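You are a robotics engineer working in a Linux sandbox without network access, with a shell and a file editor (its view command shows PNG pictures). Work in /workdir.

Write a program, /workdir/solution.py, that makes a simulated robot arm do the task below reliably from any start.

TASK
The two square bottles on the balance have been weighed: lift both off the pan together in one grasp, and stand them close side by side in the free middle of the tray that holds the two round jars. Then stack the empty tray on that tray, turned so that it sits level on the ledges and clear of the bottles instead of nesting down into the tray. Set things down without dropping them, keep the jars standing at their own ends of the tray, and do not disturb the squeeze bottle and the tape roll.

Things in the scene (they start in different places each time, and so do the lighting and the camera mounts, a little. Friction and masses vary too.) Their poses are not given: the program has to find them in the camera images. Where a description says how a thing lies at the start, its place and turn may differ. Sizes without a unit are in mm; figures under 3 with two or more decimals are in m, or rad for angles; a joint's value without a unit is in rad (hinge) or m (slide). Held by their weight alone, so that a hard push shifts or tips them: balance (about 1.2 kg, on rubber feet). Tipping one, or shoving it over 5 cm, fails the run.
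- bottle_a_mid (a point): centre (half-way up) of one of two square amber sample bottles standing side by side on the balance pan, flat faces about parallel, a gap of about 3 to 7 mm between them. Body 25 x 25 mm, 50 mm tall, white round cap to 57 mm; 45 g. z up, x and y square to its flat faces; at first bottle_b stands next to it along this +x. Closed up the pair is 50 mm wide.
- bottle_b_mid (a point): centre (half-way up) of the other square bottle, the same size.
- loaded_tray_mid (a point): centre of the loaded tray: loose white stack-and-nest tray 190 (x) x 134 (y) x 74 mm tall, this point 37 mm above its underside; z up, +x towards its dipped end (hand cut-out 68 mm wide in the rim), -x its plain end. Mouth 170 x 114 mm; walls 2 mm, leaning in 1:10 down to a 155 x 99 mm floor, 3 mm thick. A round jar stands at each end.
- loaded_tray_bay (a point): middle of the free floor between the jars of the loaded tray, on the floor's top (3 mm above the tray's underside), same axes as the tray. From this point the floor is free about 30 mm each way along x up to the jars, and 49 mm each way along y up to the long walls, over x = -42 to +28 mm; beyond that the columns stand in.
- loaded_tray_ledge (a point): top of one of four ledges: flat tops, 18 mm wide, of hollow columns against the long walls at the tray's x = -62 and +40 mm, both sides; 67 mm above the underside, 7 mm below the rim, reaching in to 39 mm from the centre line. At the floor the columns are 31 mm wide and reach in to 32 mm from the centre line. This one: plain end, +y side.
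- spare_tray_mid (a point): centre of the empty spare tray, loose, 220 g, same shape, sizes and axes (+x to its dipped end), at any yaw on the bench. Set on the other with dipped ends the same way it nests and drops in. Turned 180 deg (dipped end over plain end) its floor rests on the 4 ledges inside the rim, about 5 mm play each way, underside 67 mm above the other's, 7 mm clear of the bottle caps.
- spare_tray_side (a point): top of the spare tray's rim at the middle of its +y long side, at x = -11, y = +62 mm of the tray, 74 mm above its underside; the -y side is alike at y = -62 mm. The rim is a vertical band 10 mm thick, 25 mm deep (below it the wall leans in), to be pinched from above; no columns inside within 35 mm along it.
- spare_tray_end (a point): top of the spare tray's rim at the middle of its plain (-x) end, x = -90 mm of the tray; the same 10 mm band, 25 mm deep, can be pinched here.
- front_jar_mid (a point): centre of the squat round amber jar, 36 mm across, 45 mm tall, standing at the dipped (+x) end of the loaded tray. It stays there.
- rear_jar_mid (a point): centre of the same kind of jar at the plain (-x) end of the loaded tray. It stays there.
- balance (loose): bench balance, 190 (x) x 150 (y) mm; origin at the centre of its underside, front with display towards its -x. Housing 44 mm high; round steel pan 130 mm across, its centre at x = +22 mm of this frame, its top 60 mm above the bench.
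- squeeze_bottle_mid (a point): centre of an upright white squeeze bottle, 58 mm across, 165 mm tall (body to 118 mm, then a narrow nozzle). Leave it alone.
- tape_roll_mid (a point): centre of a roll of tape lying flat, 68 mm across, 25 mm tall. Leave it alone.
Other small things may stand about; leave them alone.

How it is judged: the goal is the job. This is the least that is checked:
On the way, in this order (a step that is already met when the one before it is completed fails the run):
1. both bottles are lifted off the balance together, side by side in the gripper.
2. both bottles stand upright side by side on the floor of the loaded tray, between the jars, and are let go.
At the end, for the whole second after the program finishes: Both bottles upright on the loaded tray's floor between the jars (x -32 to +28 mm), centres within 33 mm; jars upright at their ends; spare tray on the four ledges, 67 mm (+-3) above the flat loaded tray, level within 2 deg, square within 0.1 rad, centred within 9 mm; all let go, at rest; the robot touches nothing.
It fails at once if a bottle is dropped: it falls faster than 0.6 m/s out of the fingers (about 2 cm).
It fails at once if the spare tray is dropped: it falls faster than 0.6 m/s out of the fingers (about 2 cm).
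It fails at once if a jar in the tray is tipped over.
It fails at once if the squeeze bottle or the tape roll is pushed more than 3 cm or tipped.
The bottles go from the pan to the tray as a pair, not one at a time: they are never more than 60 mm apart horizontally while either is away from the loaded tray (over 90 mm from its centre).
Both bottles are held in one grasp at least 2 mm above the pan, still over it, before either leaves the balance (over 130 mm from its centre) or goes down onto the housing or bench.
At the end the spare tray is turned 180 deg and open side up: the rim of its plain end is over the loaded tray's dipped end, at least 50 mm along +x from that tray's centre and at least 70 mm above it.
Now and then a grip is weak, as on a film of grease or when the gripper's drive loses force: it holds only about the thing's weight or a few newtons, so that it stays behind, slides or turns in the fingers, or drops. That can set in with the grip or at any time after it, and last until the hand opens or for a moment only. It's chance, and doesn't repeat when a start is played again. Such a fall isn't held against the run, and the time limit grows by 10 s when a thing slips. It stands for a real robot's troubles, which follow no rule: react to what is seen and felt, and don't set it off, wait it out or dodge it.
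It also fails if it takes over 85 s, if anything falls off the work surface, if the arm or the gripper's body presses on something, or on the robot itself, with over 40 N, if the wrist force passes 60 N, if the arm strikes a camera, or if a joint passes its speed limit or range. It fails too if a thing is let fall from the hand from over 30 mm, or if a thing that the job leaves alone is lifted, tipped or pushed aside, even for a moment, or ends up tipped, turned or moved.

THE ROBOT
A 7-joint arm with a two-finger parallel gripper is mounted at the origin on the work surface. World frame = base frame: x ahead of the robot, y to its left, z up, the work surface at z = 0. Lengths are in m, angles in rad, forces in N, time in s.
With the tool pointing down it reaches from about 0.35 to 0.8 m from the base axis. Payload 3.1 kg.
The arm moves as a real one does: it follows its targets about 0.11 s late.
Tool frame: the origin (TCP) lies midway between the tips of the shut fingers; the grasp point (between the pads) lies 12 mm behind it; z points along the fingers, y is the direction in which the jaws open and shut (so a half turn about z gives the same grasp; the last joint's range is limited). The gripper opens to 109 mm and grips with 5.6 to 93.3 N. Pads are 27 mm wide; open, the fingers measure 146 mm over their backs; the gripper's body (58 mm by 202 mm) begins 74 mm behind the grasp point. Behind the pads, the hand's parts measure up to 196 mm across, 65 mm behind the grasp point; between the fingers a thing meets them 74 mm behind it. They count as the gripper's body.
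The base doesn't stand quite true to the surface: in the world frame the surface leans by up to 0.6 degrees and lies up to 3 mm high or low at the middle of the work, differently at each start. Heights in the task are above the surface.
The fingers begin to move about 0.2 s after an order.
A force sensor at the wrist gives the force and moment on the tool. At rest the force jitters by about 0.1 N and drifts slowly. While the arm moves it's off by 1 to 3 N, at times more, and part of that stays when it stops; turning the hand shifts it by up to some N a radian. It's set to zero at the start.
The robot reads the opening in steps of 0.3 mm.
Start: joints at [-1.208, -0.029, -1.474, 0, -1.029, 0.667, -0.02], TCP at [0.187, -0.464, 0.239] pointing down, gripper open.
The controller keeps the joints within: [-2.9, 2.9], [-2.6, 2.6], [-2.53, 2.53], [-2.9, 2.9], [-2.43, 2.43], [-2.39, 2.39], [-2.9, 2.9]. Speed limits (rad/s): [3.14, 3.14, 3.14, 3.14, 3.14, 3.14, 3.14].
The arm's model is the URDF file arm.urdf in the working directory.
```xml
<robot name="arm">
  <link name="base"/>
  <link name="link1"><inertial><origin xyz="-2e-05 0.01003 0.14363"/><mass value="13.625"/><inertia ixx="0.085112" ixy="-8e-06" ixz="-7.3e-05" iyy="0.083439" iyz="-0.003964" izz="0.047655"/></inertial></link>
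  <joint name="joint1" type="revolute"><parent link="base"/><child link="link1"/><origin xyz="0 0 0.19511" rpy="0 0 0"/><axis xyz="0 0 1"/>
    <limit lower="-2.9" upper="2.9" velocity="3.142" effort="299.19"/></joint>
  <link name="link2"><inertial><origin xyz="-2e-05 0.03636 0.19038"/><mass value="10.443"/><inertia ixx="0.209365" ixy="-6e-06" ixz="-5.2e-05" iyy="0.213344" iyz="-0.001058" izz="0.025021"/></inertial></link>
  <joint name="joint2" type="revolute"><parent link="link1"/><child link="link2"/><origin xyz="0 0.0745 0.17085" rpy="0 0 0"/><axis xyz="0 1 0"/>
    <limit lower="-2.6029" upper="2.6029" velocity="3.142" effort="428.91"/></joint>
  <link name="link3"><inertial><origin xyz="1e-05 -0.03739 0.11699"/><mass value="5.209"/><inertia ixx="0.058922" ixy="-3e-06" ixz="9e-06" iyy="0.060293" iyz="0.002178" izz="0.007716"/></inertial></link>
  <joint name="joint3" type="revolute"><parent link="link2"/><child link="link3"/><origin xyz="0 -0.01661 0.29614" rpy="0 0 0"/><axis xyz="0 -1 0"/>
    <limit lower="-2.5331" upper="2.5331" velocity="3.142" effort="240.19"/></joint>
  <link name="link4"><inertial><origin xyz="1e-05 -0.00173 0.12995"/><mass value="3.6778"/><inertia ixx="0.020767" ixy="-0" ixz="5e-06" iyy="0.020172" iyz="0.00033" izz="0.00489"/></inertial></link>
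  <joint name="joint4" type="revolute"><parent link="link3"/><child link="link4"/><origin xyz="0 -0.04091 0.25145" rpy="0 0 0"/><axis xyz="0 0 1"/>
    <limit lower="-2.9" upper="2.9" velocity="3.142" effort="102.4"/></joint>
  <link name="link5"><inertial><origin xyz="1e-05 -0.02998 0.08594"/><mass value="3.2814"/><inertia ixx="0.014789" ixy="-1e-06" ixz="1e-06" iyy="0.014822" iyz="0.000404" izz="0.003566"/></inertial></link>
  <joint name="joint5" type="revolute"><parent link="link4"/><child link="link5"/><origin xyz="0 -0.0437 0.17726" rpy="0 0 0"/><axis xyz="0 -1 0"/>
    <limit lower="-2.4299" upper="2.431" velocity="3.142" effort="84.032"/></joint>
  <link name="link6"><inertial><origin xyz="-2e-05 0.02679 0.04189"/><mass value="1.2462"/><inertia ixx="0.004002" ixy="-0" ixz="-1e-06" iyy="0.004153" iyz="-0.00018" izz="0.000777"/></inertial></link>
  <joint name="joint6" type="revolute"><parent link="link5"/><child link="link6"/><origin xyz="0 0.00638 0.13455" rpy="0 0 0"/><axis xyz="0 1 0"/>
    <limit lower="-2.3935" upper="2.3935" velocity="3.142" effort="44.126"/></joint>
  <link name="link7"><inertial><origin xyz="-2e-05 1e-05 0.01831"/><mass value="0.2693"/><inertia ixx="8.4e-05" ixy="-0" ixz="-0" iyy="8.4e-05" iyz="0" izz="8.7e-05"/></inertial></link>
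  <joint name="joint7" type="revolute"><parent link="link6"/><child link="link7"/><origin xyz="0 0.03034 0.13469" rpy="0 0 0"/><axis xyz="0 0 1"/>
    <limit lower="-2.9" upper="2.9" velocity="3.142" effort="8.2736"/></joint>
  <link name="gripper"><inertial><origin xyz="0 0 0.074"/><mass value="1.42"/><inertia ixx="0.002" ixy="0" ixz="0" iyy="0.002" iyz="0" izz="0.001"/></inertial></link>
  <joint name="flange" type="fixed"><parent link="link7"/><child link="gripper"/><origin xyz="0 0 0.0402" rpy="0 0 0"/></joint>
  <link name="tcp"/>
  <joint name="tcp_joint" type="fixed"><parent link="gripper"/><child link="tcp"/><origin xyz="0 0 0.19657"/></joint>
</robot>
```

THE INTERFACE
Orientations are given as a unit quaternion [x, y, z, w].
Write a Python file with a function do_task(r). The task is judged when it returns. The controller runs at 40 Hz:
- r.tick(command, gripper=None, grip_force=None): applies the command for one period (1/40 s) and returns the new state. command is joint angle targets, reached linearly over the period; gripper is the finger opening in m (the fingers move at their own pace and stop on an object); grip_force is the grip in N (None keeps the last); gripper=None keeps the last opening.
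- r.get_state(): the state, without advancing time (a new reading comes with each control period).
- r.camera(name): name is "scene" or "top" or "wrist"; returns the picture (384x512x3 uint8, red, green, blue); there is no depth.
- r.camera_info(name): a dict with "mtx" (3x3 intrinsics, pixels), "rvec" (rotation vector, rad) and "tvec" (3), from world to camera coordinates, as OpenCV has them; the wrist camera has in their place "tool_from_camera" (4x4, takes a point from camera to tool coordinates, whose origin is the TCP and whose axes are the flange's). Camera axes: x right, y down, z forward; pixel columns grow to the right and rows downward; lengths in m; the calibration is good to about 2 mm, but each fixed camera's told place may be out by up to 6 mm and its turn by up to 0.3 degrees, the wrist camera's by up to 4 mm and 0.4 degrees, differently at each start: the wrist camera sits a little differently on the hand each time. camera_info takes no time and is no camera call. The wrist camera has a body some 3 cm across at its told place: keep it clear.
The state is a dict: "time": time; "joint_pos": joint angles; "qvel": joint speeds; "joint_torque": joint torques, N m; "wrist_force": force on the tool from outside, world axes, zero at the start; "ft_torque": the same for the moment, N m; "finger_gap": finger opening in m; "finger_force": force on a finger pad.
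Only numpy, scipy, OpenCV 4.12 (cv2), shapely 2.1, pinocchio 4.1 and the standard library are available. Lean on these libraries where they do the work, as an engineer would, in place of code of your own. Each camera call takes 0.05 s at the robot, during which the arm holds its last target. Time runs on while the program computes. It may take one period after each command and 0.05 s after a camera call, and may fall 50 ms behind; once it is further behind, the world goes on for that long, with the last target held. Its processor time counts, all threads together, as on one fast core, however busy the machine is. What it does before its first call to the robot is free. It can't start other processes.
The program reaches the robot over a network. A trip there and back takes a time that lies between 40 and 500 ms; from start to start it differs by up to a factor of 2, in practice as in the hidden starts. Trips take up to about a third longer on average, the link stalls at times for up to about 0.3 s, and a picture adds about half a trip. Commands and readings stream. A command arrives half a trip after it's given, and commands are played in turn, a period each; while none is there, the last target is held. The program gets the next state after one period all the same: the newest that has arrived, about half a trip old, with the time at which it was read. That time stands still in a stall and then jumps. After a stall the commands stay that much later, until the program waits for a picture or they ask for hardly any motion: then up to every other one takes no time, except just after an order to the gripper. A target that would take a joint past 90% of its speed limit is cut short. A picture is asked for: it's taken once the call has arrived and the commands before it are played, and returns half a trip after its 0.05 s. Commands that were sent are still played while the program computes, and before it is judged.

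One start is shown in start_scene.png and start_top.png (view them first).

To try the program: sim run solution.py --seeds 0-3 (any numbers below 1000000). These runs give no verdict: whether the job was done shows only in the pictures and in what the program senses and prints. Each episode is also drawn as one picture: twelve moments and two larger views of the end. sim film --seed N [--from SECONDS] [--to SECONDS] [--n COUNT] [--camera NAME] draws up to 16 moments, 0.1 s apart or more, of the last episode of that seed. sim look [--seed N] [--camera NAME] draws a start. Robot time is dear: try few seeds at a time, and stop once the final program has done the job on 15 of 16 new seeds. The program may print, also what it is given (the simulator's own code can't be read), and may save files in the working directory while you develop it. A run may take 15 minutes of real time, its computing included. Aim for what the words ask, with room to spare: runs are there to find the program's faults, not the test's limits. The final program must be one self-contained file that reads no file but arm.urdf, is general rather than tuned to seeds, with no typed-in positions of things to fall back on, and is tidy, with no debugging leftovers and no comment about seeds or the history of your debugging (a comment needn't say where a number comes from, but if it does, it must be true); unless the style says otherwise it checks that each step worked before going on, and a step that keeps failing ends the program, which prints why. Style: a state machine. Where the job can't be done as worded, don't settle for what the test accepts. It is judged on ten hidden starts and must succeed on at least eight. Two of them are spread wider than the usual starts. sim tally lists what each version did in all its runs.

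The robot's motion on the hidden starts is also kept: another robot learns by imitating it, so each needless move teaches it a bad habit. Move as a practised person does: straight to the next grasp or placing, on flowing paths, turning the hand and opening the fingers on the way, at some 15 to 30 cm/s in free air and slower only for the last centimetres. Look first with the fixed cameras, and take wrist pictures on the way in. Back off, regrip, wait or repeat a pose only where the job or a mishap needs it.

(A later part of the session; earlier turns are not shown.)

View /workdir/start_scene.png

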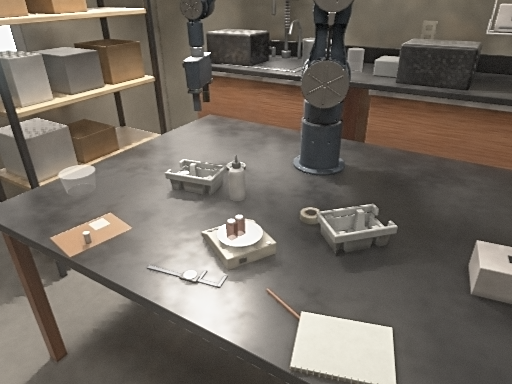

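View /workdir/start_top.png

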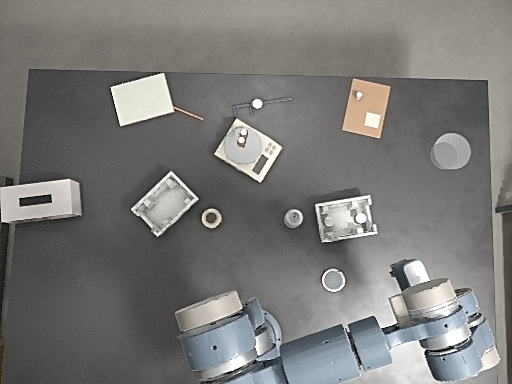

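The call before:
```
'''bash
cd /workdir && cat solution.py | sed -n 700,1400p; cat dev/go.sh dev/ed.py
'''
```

```text
    @property
    def gap(self):
        return self.state["finger_gap"]

    @property
    def push(self):
        """Upward force on the hand."""
        return self.state["wrist_force"][2]

    def tool_pose(self, joints=None):
        pin.framesForwardKinematics(self.model, self.data, self.state["joint_pos"] if joints is None else joints)
        return self.data.oMf[self.tcp].homogeneous.copy()

    def solve(self, place):
        goal, joints = hand_pose(place), self.joints.copy()
        for _ in range(12):
            pose = self.tool_pose(joints)
            error = np.r_[goal[:3, 3] - pose[:3, 3], pin.log3(goal[:3, :3] @ pose[:3, :3].T), -self.posture @ joints]
            if np.abs(error).max() < 1e-6:
                break
            jacobian = pin.computeFrameJacobian(self.model, self.data, joints, self.tcp, pin.LOCAL_WORLD_ALIGNED)
            joints += np.linalg.solve(np.vstack([jacobian, self.posture]), error)
        if np.abs(error).max() > 1e-4 or np.any(np.abs(joints) > self.model.upperPositionLimit - 0.01):
            raise Failure(f"the arm can't reach {np.round(place[:3], 3)}")
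        return joints

    def step(self, place=None):
        """Go on to a place in one period, or in more if a joint would be too fast."""
        start = self.joints
        if place is not None:
            self.joints, self.place = self.solve(place), place
        periods = 1 + int(np.abs(self.joints - start).max() / (JOINT_SPEED * PERIOD))
        for joints in np.linspace(start, self.joints, periods + 1)[1:]:
            weak = self.width is not None and self.state["finger_force"] < self.firm
            self.weak_for = self.weak_for + PERIOD if weak else 0.0
            self.force = FULL_FORCE if weak else self.force
            if self.width is not None and not self.lost():
                self.last_held = self.state["joint_pos"]
            self.opening += np.clip(self.opening_goal - self.opening, -FINGER_SPEED * PERIOD, FINGER_SPEED * PERIOD)
            self.state = self.robot.tick(joints, gripper=self.opening, grip_force=self.force)

    def wait(self, seconds, until=lambda: False):
        """Hold still for a time or until something is so; tells whether it is."""
        for _ in range(round(seconds / PERIOD)):
            if until():
                return True
            self.step()
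        return until()

    def follow(self, path):
        """Follow a path. Brake and return False if the load is lost, or the grip stays weak early on."""
        for index, place in enumerate(path):
            self.step(place)
            if self.lost() or (self.weak_for > 0.25 and index < len(path) / 3):
                for at in index + np.cumsum(np.linspace(1, 0, 12)[1:-1]):
                    self.step(np.array([np.interp(at, np.arange(len(path)), column) for column in path.T]))
                return False
        return True

    def feel_along(self, path, alarm, linger=0.0):
        """Follow a path until an alarm; then go back to where the hand was, and return that place."""
        for place in (*path, *[None] * round(linger / PERIOD)):
            self.step(place)
            if alarm():
                stop = hand_place(self.tool_pose(), self.place[3])
                for back in np.linspace(self.place, np.r_[self.place[:2], stop[2], self.place[3:]], 5)[1:]:
                    self.step(back)
                return stop
        return None

    def picture(self, name):
        image = self.robot.camera(name)
        self.state = self.robot.get_state()
        return View(name, image, self.robot.camera_info(name))

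    def wrist_picture(self):
        """A wrist picture, and how far the tool swayed while it was taken."""
        self.wait(0.15, until=lambda: np.abs(self.state["qvel"]).max() < 0.02)
        before = self.state
        image = self.robot.camera("wrist")
        self.state = self.robot.get_state()
        self.wait(0.5, until=lambda: self.state["time"] > before["time"] + PICTURE_AGE)
        times, angles, speeds = ([before[key], self.state[key]] for key in ("time", "joint_pos", "qvel"))
        joints = CubicHermiteSpline(times, angles, speeds)(times[1] - PICTURE_AGE)
        sway = np.linalg.norm((self.tool_pose() - self.tool_pose(before["joint_pos"]))[:3, 3])
        return View("wrist", image, self.robot.camera_info("wrist"), self.tool_pose(joints), self.gap), sway

    def lower(self, goal, early, late, speed=CREEP_SPEED):
        """Go down to `early` above a goal, then creep to `late` below it until something is touched.

        Returns how far above the goal the hand stopped, or None if nothing stopped it."""
        rest = self.push

        def stop():
            creeping = self.tool_pose()[2, 3] < goal[2] + early + 0.001
            return self.push - rest > TOUCH_FORCE * (1 if creeping else 2) or self.lost()

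        place = self.feel_along(straight(self.place, raised(goal, early), UP, early + late, speed), stop, 0.3)
        return None if place is None else place[2] - goal[2]

    def grasp(self, goal, width, force):
        """Go in to a goal and close on a thing; tells whether it is felt there, at about that width."""
        rest, opening = self.push, self.opening_goal
        path, closing = straight(self.place, goal, finger_axis(goal)), round(0.2 / PERIOD)
        if self.feel_along(path[:-closing], lambda: self.push - rest > 3 * TOUCH_FORCE) is not None:
            return False
        self.opening_goal, self.force = width - GRIP_BITE, force
        self.follow(path[-closing:])
        self.wait(1.5, until=lambda: self.gap < width + 0.002)
        if self.wait(0.4, until=lambda: abs(self.gap - width) < 0.002 and self.state["finger_force"] > 0.7 * force):
            self.width, self.firm = width, 0.5 * force
            return True
        self.release(opening)
        return False

    def lost(self):
        """Whether the fingers have closed past the load, or been prised apart."""
        return self.width is not None and abs(self.gap - self.width) > 0.0025

    def release(self, opening):
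        self.opening, self.opening_goal, self.width = min(self.gap, opening), opening, None
        if not self.wait(2.0, until=lambda: self.gap > opening - 0.004):
            raise Failure("the fingers don't open")


# ---------------------------------------------------------------- the job

class Job:
    """State machine. Each state is a method that does one step, checks it and returns the next state."""

    def __init__(self, robot):
        yaws = np.radians(np.arange(0, 360, 5))
        self.tray_finder = Finder(RIM_BAND, yaws[:36])
        self.balance_finder = Finder(np.vstack([HOUSING, DISPLAY, DISPLAY]), yaws)
        self.squeeze_finder = Finder(SQUEEZE, [0.0])
        self.world = World()
        self.arm = Arm(robot, pin.buildModelFromUrdf("arm.urdf"))
        self.out_of_sight = self.arm.place      # where the arm leaves the top camera a free view
        self.grip = None                        # planned tool pose in the frame of the thing to be taken
        self.refuge = None                      # the hand's place for setting a slipping load down
        self.held = {}                          # name: pose in the tool frame
        self.doubt = 0.0                        # how unsure the load's height in the hand is
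        self.loaded_disturbed = False           # whether the loaded tray may have been moved
        self.setbacks = Counter()

    def run(self):
        state = self.survey
        while state is not None:
            state = state()

    def retry(self, state, reason):
        """Go on to a state that mends a setback, unless that keeps happening."""
        self.setbacks[state.__name__] += 1
        if self.setbacks[state.__name__] >= TRIES:
            raise Failure(f"{reason}, after {TRIES} tries")
        print(f"{self.arm.state['time']:.1f} s: {reason}")
        return state

    # ------------------------------------------------------------ places

    def bottle_feet(self):
        return [self.world.pose(name)[:3, 3] for name in BOTTLES]

    def pair_pose(self):
        """Frame of the standing pair: between their feet, with y along the pair."""
        a, b = (self.world[name] for name in BOTTLES)
        x, y, _, z = (a + b)[:4] / 2
        return self.world.bench() @ flat(x, y, np.arctan2(b[1] - a[1], b[0] - a[0]) + np.pi / 2, z)

    def pair_spacing(self):
        a, b = (self.world[name][:2] for name in BOTTLES)
        return np.linalg.norm(a - b)

    def pair_in_bay(self):
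        """Whether the standing bottles are close side by side between the jars."""
        feet = apply(np.linalg.inv(self.bay_pose()), self.bottle_feet())
        return np.all(np.abs(feet) < [0.018, 0.04, 0.003]) and self.pair_spacing() < 0.03

    def pan_pose(self):
        return self.world.pose("balance") @ frame((PAN_X, 0, PAN_TOP))

    def bay_pose(self):
        return self.world.pose("loaded") @ frame((BAY_X, 0, TRAY_FLOOR))

    def stack_pose(self):
        return self.world.pose("loaded") @ flat(0, 0, np.pi, LEDGE_TOP)

    def stack_error(self):
        """How far the spare tray is from its seat on the ledges: x, y, z, turn and lean."""
        error = np.linalg.inv(self.stack_pose()) @ self.world.pose("spare")
        return np.array([*error[:3, 3], heading(error), lean(error)])

    def stacked(self):
        return np.all(np.abs(self.stack_error()) < [0.0055, 0.0055, 0.0033, 0.07, 0.035])

    def support_height(self, point):
        """Height above the bench of what a bottle at a point would stand on."""
        if np.linalg.norm((point - self.pan_pose()[:3, 3])[:2]) < PAN_RADIUS:
            return PAN_TOP
        for name, box, height in (("balance", BALANCE_BOX, BALANCE_TOP), ("loaded", TRAY_BOX, TRAY_FLOOR),
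                                  ("spare", TRAY_BOX, TRAY_FLOOR)):
            if shapely.contains_xy(shadow(apply(self.world.pose(name), box)), *point[:2]):
                return height
        return 0.0

    def nearest(self, *poses):
        """The hand's place, for one of some tool poses, that takes the least turning."""
        return min((place for pose in poses for place in hand_places(pose)), key=self.turning)

    def bottles_goal(self):
        """The hand's place at which the held bottles stand in the bay."""
        a, b = self.held.values()
        pitch = np.arcsin((a[0, 2] + b[0, 2]) / -2)
        pair = frame((a[:3, 3] + b[:3, 3]) / 2, (0, pitch if abs(pitch) > 0.05 else 0, 0)) @ DOWN
        pair[2, 3] = max(a[2, 3], b[2, 3])
        return self.nearest(*(self.bay_pose() @ flip @ np.linalg.inv(pair) for flip in FLIPS))

    def tray_goal(self):
        """The hand's place at which the held tray rests on the ledges."""
        pose = self.stack_pose() @ np.linalg.inv(self.held["spare"])
        return hand_place(pose, np.pi + np.arctan2(pose[1, 3], pose[0, 3]))

    # ------------------------------------------------------------ planning

    def obstacles(self, without=()):
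        """Outline and top of each thing standing on the bench."""
        boxes = {"balance": BALANCE_BOX, "loaded": TRAY_BOX, "spare": TRAY_BOX, **dict.fromkeys(BOTTLES, BOTTLE_BOX)}
        points = [apply(self.world.pose(name), box) for name, box in boxes.items()
                  if name not in (*self.held, *without)]
        squeeze = shapely.Point(self.world["squeeze"][:2])
        return [(squeeze.buffer(SQUEEZE_RADIUS), SQUEEZE_SHOULDER), (squeeze.buffer(SQUEEZE_NECK), SQUEEZE_TOP),
                *((shadow(p), p[:, 2].max()) for p in points)]

    def load(self):
        """Corners of what is held, in the tool frame."""
        return [apply(pose, TRAY_BOX if name == "spare" else BOTTLE_BOX) for name, pose in self.held.items()]

    def travel(self, goal, opening=None):
        """Go to a place over whatever is in the way, setting the fingers once they have risen clear.

        Returns False if the hold on the load is lost on the way."""
        arm = self.arm
        parts = [finger_box(max(arm.gap, opening or 0)), BODY_BOX, *self.load()]
        small_things = (shapely.Point(0, 0).buffer(2), TRAY_TOP)
        path = arch(arm.place, goal, parts, [*self.obstacles(), small_things])
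        if opening is not None:
            rising = np.argmax(path[:, 2] > min(arm.place[2] + 0.06, path[:, 2].max() - 0.001))
            arm.follow(path[:rising])
            arm.opening_goal, path = opening, path[rising:]
        return arm.follow(path)

    def turning(self, *places):
        """Cost of going through some places, in radians of the last joint."""
        return np.abs(np.diff([wrist_angle(place) for place in (self.arm.place, *places)])).sum()

    def crowding(self, place, gap, obstacles):
        """Cost of a hand place for being close to obstacles, or at the edge of the arm's reach."""
        radius = np.hypot(*place[:2])
        cost = 50 * max(0.0, radius - 0.76, 0.34 - radius) + 1000 * max(0.0, radius - 0.8)
        for part in (finger_box(gap), BODY_BOX):
            points = apply(hand_pose(place), part)
            outline_of_part = shadow(points)
            for shape, top in obstacles:
                room = max(outline_of_part.distance(shape), points[:, 2].min() - top)
                cost += 500 * max(0.0, 0.012 - room)
        return cost

    def plan_pair_grip(self, opening):
        """Choose the grip that squeezes the bottles together; returns the hand's place for it."""
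        around, options = self.obstacles(["balance", "loaded", *BOTTLES]), []
        for hold, flip, turn in itertools.product(PAIR_HOLDS, FLIPS, FLIPS):
            grip = frame((0, 0, hold)) @ DOWN @ flip
            for take, put in itertools.product(hand_places(self.pair_pose() @ grip),
                                               hand_places(self.bay_pose() @ turn @ grip)):
                crowding = self.crowding(take, opening, around) + self.crowding(put, PAIR_RELEASE, around)
                options.append((10 * hold + self.turning(take, put) + crowding, grip, take))
        _, self.grip, take = min(options, key=lambda option: option[0])
        return take

    def plan_tray_grip(self):
        """Choose where to pinch the rim, by preference on a long side; returns the hand's place for it."""
        around, options = self.obstacles(["spare", *BOTTLES]), []
        side, end = TRAY_Y - RIM_WIDTH / 2, TRAY_X - RIM_WIDTH / 2
        pinches = [(-0.003, side, 0, 0), (-0.003, -side, 0, 0), (-end, 0, np.pi / 2, 3)]
        for (x, y, yaw, cost), flip in itertools.product(pinches, FLIPS):
            grip = flat(x, y, yaw, RIM_HOLD) @ DOWN @ flip
            blind = np.linalg.inv(grip)[1, 3] > 0       # the camera would be outside the rim and see little
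            for take, put in itertools.product(hand_places(self.world.pose("spare") @ grip),
                                               hand_places(self.stack_pose() @ grip)):
                crowding = self.crowding(take, RIM_OPEN, around) + self.crowding(put, RIM_OPEN, around)
                options.append((cost + 1.5 * blind + self.turning(take, put) + crowding, grip, take))
< truncated lines 292-330 >
...][3] > BALANCE_FRONT
        floor = self.world.bench() @ frame((*expected[:2, 3], TRAY_FLOOR))
        for base in (self.pan_pose(), floor) if on_pan else (floor,):
            caps = find_caps(view, base, PAN_RADIUS, 0.06)
            if caps is not None:
                self.stand_bottles(caps, self.support_height(np.mean(caps, axis=0)))
                return True
        return False

    def see_tray(self, view, name, covers=(), search=22):
        """Refine a standing tray's place from a wrist picture, checking which end is which."""
        world, field, scores = self.world, gradient_field(view.grey), []
        covers = [*covers, *(apply(view.tool, box) for box in self.load())]
        for flip in FLIPS:
            model = moved(TRAY, world.pose(name) @ flip)
            model = model[view.visible(model, [*view.hand, *covers])]
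            scores.append(best_shift(field, *view.project_edges(model), search)[1] if len(model) else 0.0)
        trial = copy.deepcopy(world)
        if scores[1] > scores[0] + 0.05:
            trial.turn_round(name)
        if not trial.fit_standing(view, [name], TRAY, covers, search=search):
            return False
        self.world = trial
        return True

    def see_load(self, view, model, image, shift):
        """Update how the load sits in the hand, and how unsure that is."""
        world = self.world
        held, self.doubt = world.fit_held(view, self.held, model, image, shift, need=0.5), 0.002
        if held is None:
            slipped = world.find_slipped(view, self.held, model, image)
            held = world.fit_held(view, slipped, model, image, shift, need=0.65)
            self.doubt = 0.01 if held is None else 0.005
        self.held = held or self.held

    # ------------------------------------------------------------ states: the bottles

    def survey(self):
        """Find everything roughly with the fixed cameras."""
        world, top, scene = self.world, self.arm.picture("top"), self.arm.picture("scene")
        self.look()
        for _, *balance in self.balance_finder.search(top, 3, 0.1):
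            world.stand("balance", *balance)
            if world.fit_standing(top, ["balance"], HOUSING, reaches=(2, 2, 1.5), need=0.25):
                caps = find_caps(top, self.pan_pose(), PAN_RADIUS, 0.04)
                if caps is not None:
                    break
        else:
            return self.retry(self.survey, "no balance with two bottles on it is seen")
        self.stand_bottles(caps, PAN_TOP)

        trays = [match[1:] for match in self.tray_finder.search(top, 4, 0.1)
                 if np.hypot(match[1] - balance[0], match[2] - balance[1]) > 0.1][:2]
        trays.sort(key=lambda tray: -jar_evidence(top, flat(*tray)))
        if not all(self.stand_tray(top, name, *tray) for name, tray in zip(("loaded", "spare"), trays)):
            return self.retry(self.survey, "the two trays aren't seen")

        taken = [shadow(apply(world.pose(name), TRAY_BOX)) for name in ("balance", "loaded", "spare")]
        _, x, y, _ = max(self.squeeze_finder.search(top, 4, 0.04),
                         key=lambda match: match[0] + squeeze_evidence(top, scene, *match[1:3])
                         - shapely.contains_xy(taken, *match[1:3]).any())
        world.stand("squeeze", x, y, 0.0)
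        world.fit_standing(top, ["squeeze"], SQUEEZE_BODY, reaches=(2, 1.5))
        return self.reach_bottles

    def reach_bottles(self):
        """Come in over the bottles and look."""
        opening = self.pair_spacing() + BOTTLE_WIDTH + PAIR_ROOM
        take = self.plan_pair_grip(opening)
        self.travel(raised(take, max(0.08, 0.13 - take[2])), opening)
        view = self.look()
        if self.support_height(self.pair_pose()[:3, 3]) == PAN_TOP:
            self.see_balance(view)
        if not self.see_bottles(view):
            return self.retry(self.find_bottles, "the bottles aren't seen where they were expected")
        return self.grasp_bottles

    def grasp_bottles(self):
        """Close on the pair, and feel that both are in the grip."""
        arm = self.arm
        take = self.nearest(*(self.pair_pose() @ self.grip @ flip for flip in FLIPS))
        if not arm.grasp(take, PAIR_WIDTH, PAIR_FORCE):
            return self.retry(self.find_bottles, "the bottles aren't felt in the grip")
        feet = apply(np.linalg.inv(arm.tool_pose()), self.bottle_feet())
        feet[:, 1] = np.sign(feet[:, 1] - feet[::-1, 1]) * BOTTLE_WIDTH / 2
        self.held, self.refuge = {name: frame(foot) @ DOWN for name, foot in zip(BOTTLES, feet)}, take
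        return self.carry_bottles

    def carry_bottles(self):
        """Lift the pair, bring it over the bay, and look at it and at the tray."""
        if not self.travel(raised(self.bottles_goal(), TRAY_TOP + 0.02)):
            return self.retry(self.recover_bottles, "the bottles slipped")
        view = self.look()
        self.see_load(view, BOTTLE, view.paleness(), 0.002)
        if not self.see_tray(view, "loaded"):
            self.world.loosen("loaded", [0.01, 0.01, 0.05, 0.001, 0, 0])
            return self.retry(self.carry_bottles, "the loaded tray isn't seen")
        return self.place_bottles

    def place_bottles(self):
        """Lower the pair until it touches the floor, let go, and see that it stands."""
        arm, self.refuge = self.arm, self.bottles_goal()
        touch = arm.lower(self.refuge, early=self.doubt, late=0.006 + self.doubt)
        if arm.lost():
            return self.retry(self.recover_bottles, "the bottles slipped")
        if touch is not None and touch > 0.01 + self.doubt:
            return self.retry(self.carry_bottles, "the bottles touched down too high")
        arm.release(PAIR_RELEASE)
        self.stand_bottles([(arm.tool_pose() @ pose)[:3, 3] for pose in self.held.values()], TRAY_FLOOR)
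        self.held = {}
        view = self.look()
        self.world.loosen("loaded", [0.001, 0.001, 0.005, 0, 0, 0])
        self.see_tray(view, "loaded", [apply(self.world.pose(name), BOTTLE_BOX) for name in BOTTLES], search=8)
        if not (self.see_bottles(view) and self.pair_in_bay()):
            return self.retry(self.find_bottles, "the bottles aren't seen standing in the bay")
        return self.reach_tray

    # ------------------------------------------------------------ states: the spare tray

    def reach_tray(self):
        """Come in over the spare tray's rim and look."""
        take, expected = self.plan_tray_grip(), heading(self.world.pose("spare"))
        self.travel(raised(take, 0.07, finger_axis(take)), RIM_OPEN)
        if not self.see_tray(self.look(), "spare"):
            return self.retry(self.find_tray, "the spare tray isn't seen where it was expected")
        if abs(wrap(heading(self.world.pose("spare")) - expected)) > 1:
            return self.retry(self.reach_tray, "the spare tray lies the other way round")
        return self.grasp_tray

    def grasp_tray(self):
        """Pinch the rim, and feel that it is in the grip."""
        arm, spare = self.arm, self.world.pose("spare")
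        take = hand_place(spare @ self.grip, arm.place[3])
        if not arm.grasp(take, RIM_WIDTH, RIM_FORCE):
            self.world.loosen("spare", [0.005, 0.005, 0.05, 0.001, 0, 0])
            return self.retry(self.reach_tray, "the rim isn't felt in the grip")
        squared = np.linalg.inv(self.grip)      # the pads centre the rim and square it
        squared[[0, 2], 3] = (np.linalg.inv(arm.tool_pose()) @ spare)[[0, 2], 3]
        self.held, self.refuge = {"spare": squared}, take
        return self.review_loaded if self.loaded_disturbed else self.carry_tray

    def carry_tray(self):
        """Lift the spare tray, bring it over the other, and look at how it sits in the hand."""
        if not self.travel(raised(self.tray_goal(), 0.028)):
            return self.retry(self.recover_tray, "the spare tray slipped")
        view = self.look()
        self.see_load(view, TRAY, view.grey, 0.0007)
        return self.stack_tray

    def stack_tray(self):
        """Lower the tray until the ledges are felt to carry it, and let go."""
        arm, rest, self.refuge = self.arm, self.arm.push, self.tray_goal()
        touch = arm.lower(self.refuge, early=0.0015 + self.doubt, late=0.004 + self.doubt)
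        if arm.lost():
            return self.retry(self.recover_tray, "the spare tray slipped")
        if touch is None and arm.push - rest < 1.0:
            return self.retry(self.review_loaded, "nothing is felt under the spare tray")
        if touch is not None and touch > 0.003 + self.doubt and not self.setbacks["review_loaded"]:
            return self.retry(self.review_loaded, "the spare tray touched down too high")
        arm.release(RIM_OPEN)
        x, y, yaw = self.world["loaded"][:3]
        self.world.stand("spare", x, y, yaw + np.pi, LEDGE_TOP, rise=0.005, tilt=0.01)
        self.held = {}
        return self.check_stack

    def check_stack(self):
        """Draw the hand back and see that the spare tray sits on the ledges."""
        inward = self.stack_pose()[:2, 3] - self.arm.place[:2]      # from there no lower rim shows
        self.travel(self.arm.place + np.r_[0.03 * inward / np.linalg.norm(inward), 0.065, 0, 0, 0])
        self.loaded_disturbed = True
        if not self.see_tray(self.look(), "spare", search=10):
            return self.retry(self.view_fallen_tray, "the spare tray isn't seen level on the other")
        if not self.stacked():
            self.world.loosen("spare", [0.001, 0.001, 0.01, 0.002, 0.04, 0.04])
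            return self.retry(self.reach_tray, "the spare tray doesn't sit on the ledges")
        return None

    # ------------------------------------------------------------ states: after a mishap

    def let_go(self, opening):
        """Open the hand after a slip, first setting down what still hangs in it; returns where it went."""
        arm, tool = self.arm, self.arm.tool_pose(self.arm.last_held)
        arm.width = None
        if not arm.wait(0.3, until=lambda: arm.gap < arm.opening_goal + 0.001):
            self.travel(raised(self.refuge, 0.045))
            arm.lower(self.refuge, early=0.028, late=0.003, speed=0.012)
            tool = arm.tool_pose()
        arm.release(opening)
        poses, self.held = [tool @ pose for pose in self.held.values()], {}
        return poses

    def recover_bottles(self):
        """Free the hand and work out where the bottles should have ended up."""
        feet = [pose[:3, 3] for pose in self.let_go(PAIR_RELEASE)]
        self.stand_bottles(feet, self.support_height(np.mean(feet, axis=0)))
        return self.find_bottles

    def find_bottles(self):
        """Look down on where the bottles were last known to be."""
        pair = self.pair_pose()
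        over = self.nearest(*(pair @ DOWN @ flip for flip in FLIPS))
        self.travel(raised(over, 0.17 - over[2]), self.pair_spacing() + BOTTLE_WIDTH + PAIR_ROOM)
        view = self.look()
        if not self.seek_bottles(view):
            return self.retry(self.find_bottles, "the bottles aren't seen standing near each other")
        return self.reach_tray if self.see_bottles(view) and self.pair_in_bay() else self.reach_bottles

    def recover_tray(self):
        """Free the hand; take the tray again if it stayed behind, or else go and find it."""
        pose, = self.let_go(RIM_OPEN)
        x, y, yaw = *pose[:2, 3], heading(pose)
        self.loaded_disturbed |= np.hypot(*self.world["loaded"][:2] - (x, y)) < 0.2
        stayed = np.hypot(*self.world["spare"][:2] - (x, y)) < 0.03
        if stayed:
            self.world.loosen("spare", [0.01, 0.01, 0.1, 0.001, 0, 0])
            return self.reach_tray
        self.world.stand("spare", x, y, yaw, TRAY_TOP)
        return self.find_tray

    def find_tray(self):
        """Get out of the top camera's way and look for the spare tray with it."""
        world = self.world
        self.travel(self.out_of_sight)
        top = self.arm.picture("top")
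        top.pose = world.camera(top)
        uncovered = jar_evidence(top, world.pose("loaded")) > 0.55
        matches = [(score - 0.3 * np.hypot(*world["spare"][:2] - (x, y)), x, y, yaw)
                   for score, x, y, yaw in self.tray_finder.search(top, 8, 0.03)
                   if not (uncovered and np.hypot(*world["loaded"][:2] - (x, y)) < 0.08)
                   and np.hypot(*world["spare"][:2] - (x, y)) < 0.2]
        if not matches:
            return self.retry(self.find_tray, "the spare tray isn't seen lying open side up")
        world.stand("spare", *max(matches)[1:], TRAY_TOP)
        return self.view_fallen_tray

    def view_fallen_tray(self):
        """Look down on the whole spare tray to see how it lies."""
        spare = self.world.pose("spare")
        self.travel(self.nearest(*(spare @ frame((0, 0, 0.15)) @ DOWN @ flip @ frame((0.04, 0, 0)) for flip in FLIPS)))
        world = self.world.with_fallen_tray(self.look(), "spare")
        apart = np.inf if world is None else np.hypot(*(world["loaded"] - world["spare"])[:2])
        if world is None or (apart < 0.08 and world["spare"][3] < 0.02):        # that would be the loaded tray
            return self.retry(self.find_tray, "the spare tray isn't seen lying open side up")
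        self.world = world
        self.loaded_disturbed |= apart < 0.2
        return None if self.stacked() else self.reach_tray

    def review_loaded(self):
        """Hold the spare tray to one side and look again at the loaded tray, which may have moved."""
        aside = np.sign(self.held["spare"][1, 3]) * 0.13
        goal = self.tray_goal()
        if not self.travel(raised(hand_place(hand_pose(goal) @ frame((0, aside, 0)), goal[3]), 0.06)):
            return self.retry(self.recover_tray, "the spare tray slipped")
        self.world.loosen("loaded", [0.01, 0.01, 0.08, 0.001, 0, 0])
        if not self.see_tray(self.look(), "loaded", search=30):
            return self.retry(self.review_loaded, "the loaded tray isn't seen")
        self.loaded_disturbed = False
        return self.carry_tray


def do_task(r):
    cv2.setNumThreads(1)
    job = Job(r)
    try:
        job.run()
    except Failure as failure:
        print(f"Stopped: {failure}.")
    else:
        x, y, z = job.stack_error()[:3] * 1000
        print(f"Done: the bottles stand in the bay, and the spare tray is seen ({x:.1f}, {y:.1f}, {z:.1f}) mm "
              "from its seat on the ledges.")
#!/bin/bash
# usage: go.sh SEEDS [FAULT]
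cd /workdir; echo "${2:-{\}}" > dev/fault.txt
sim run dev/rec.py --seeds $1 | grep -v -e printed | sed 's/(forces smoothed.*limit)//'
s=open('/workdir/solution.py').read()
def rep(a,b):
    global s
    assert s.count(a)==1,(s.count(a),a)
    s=s.replace(a,b)
def between(a,b,new):
    global s
    i=s.index(a); j=s.index(b,i); s=s[:i]+new+s[j:]
def save(): open('/workdir/solution.py','w').write(s)
```

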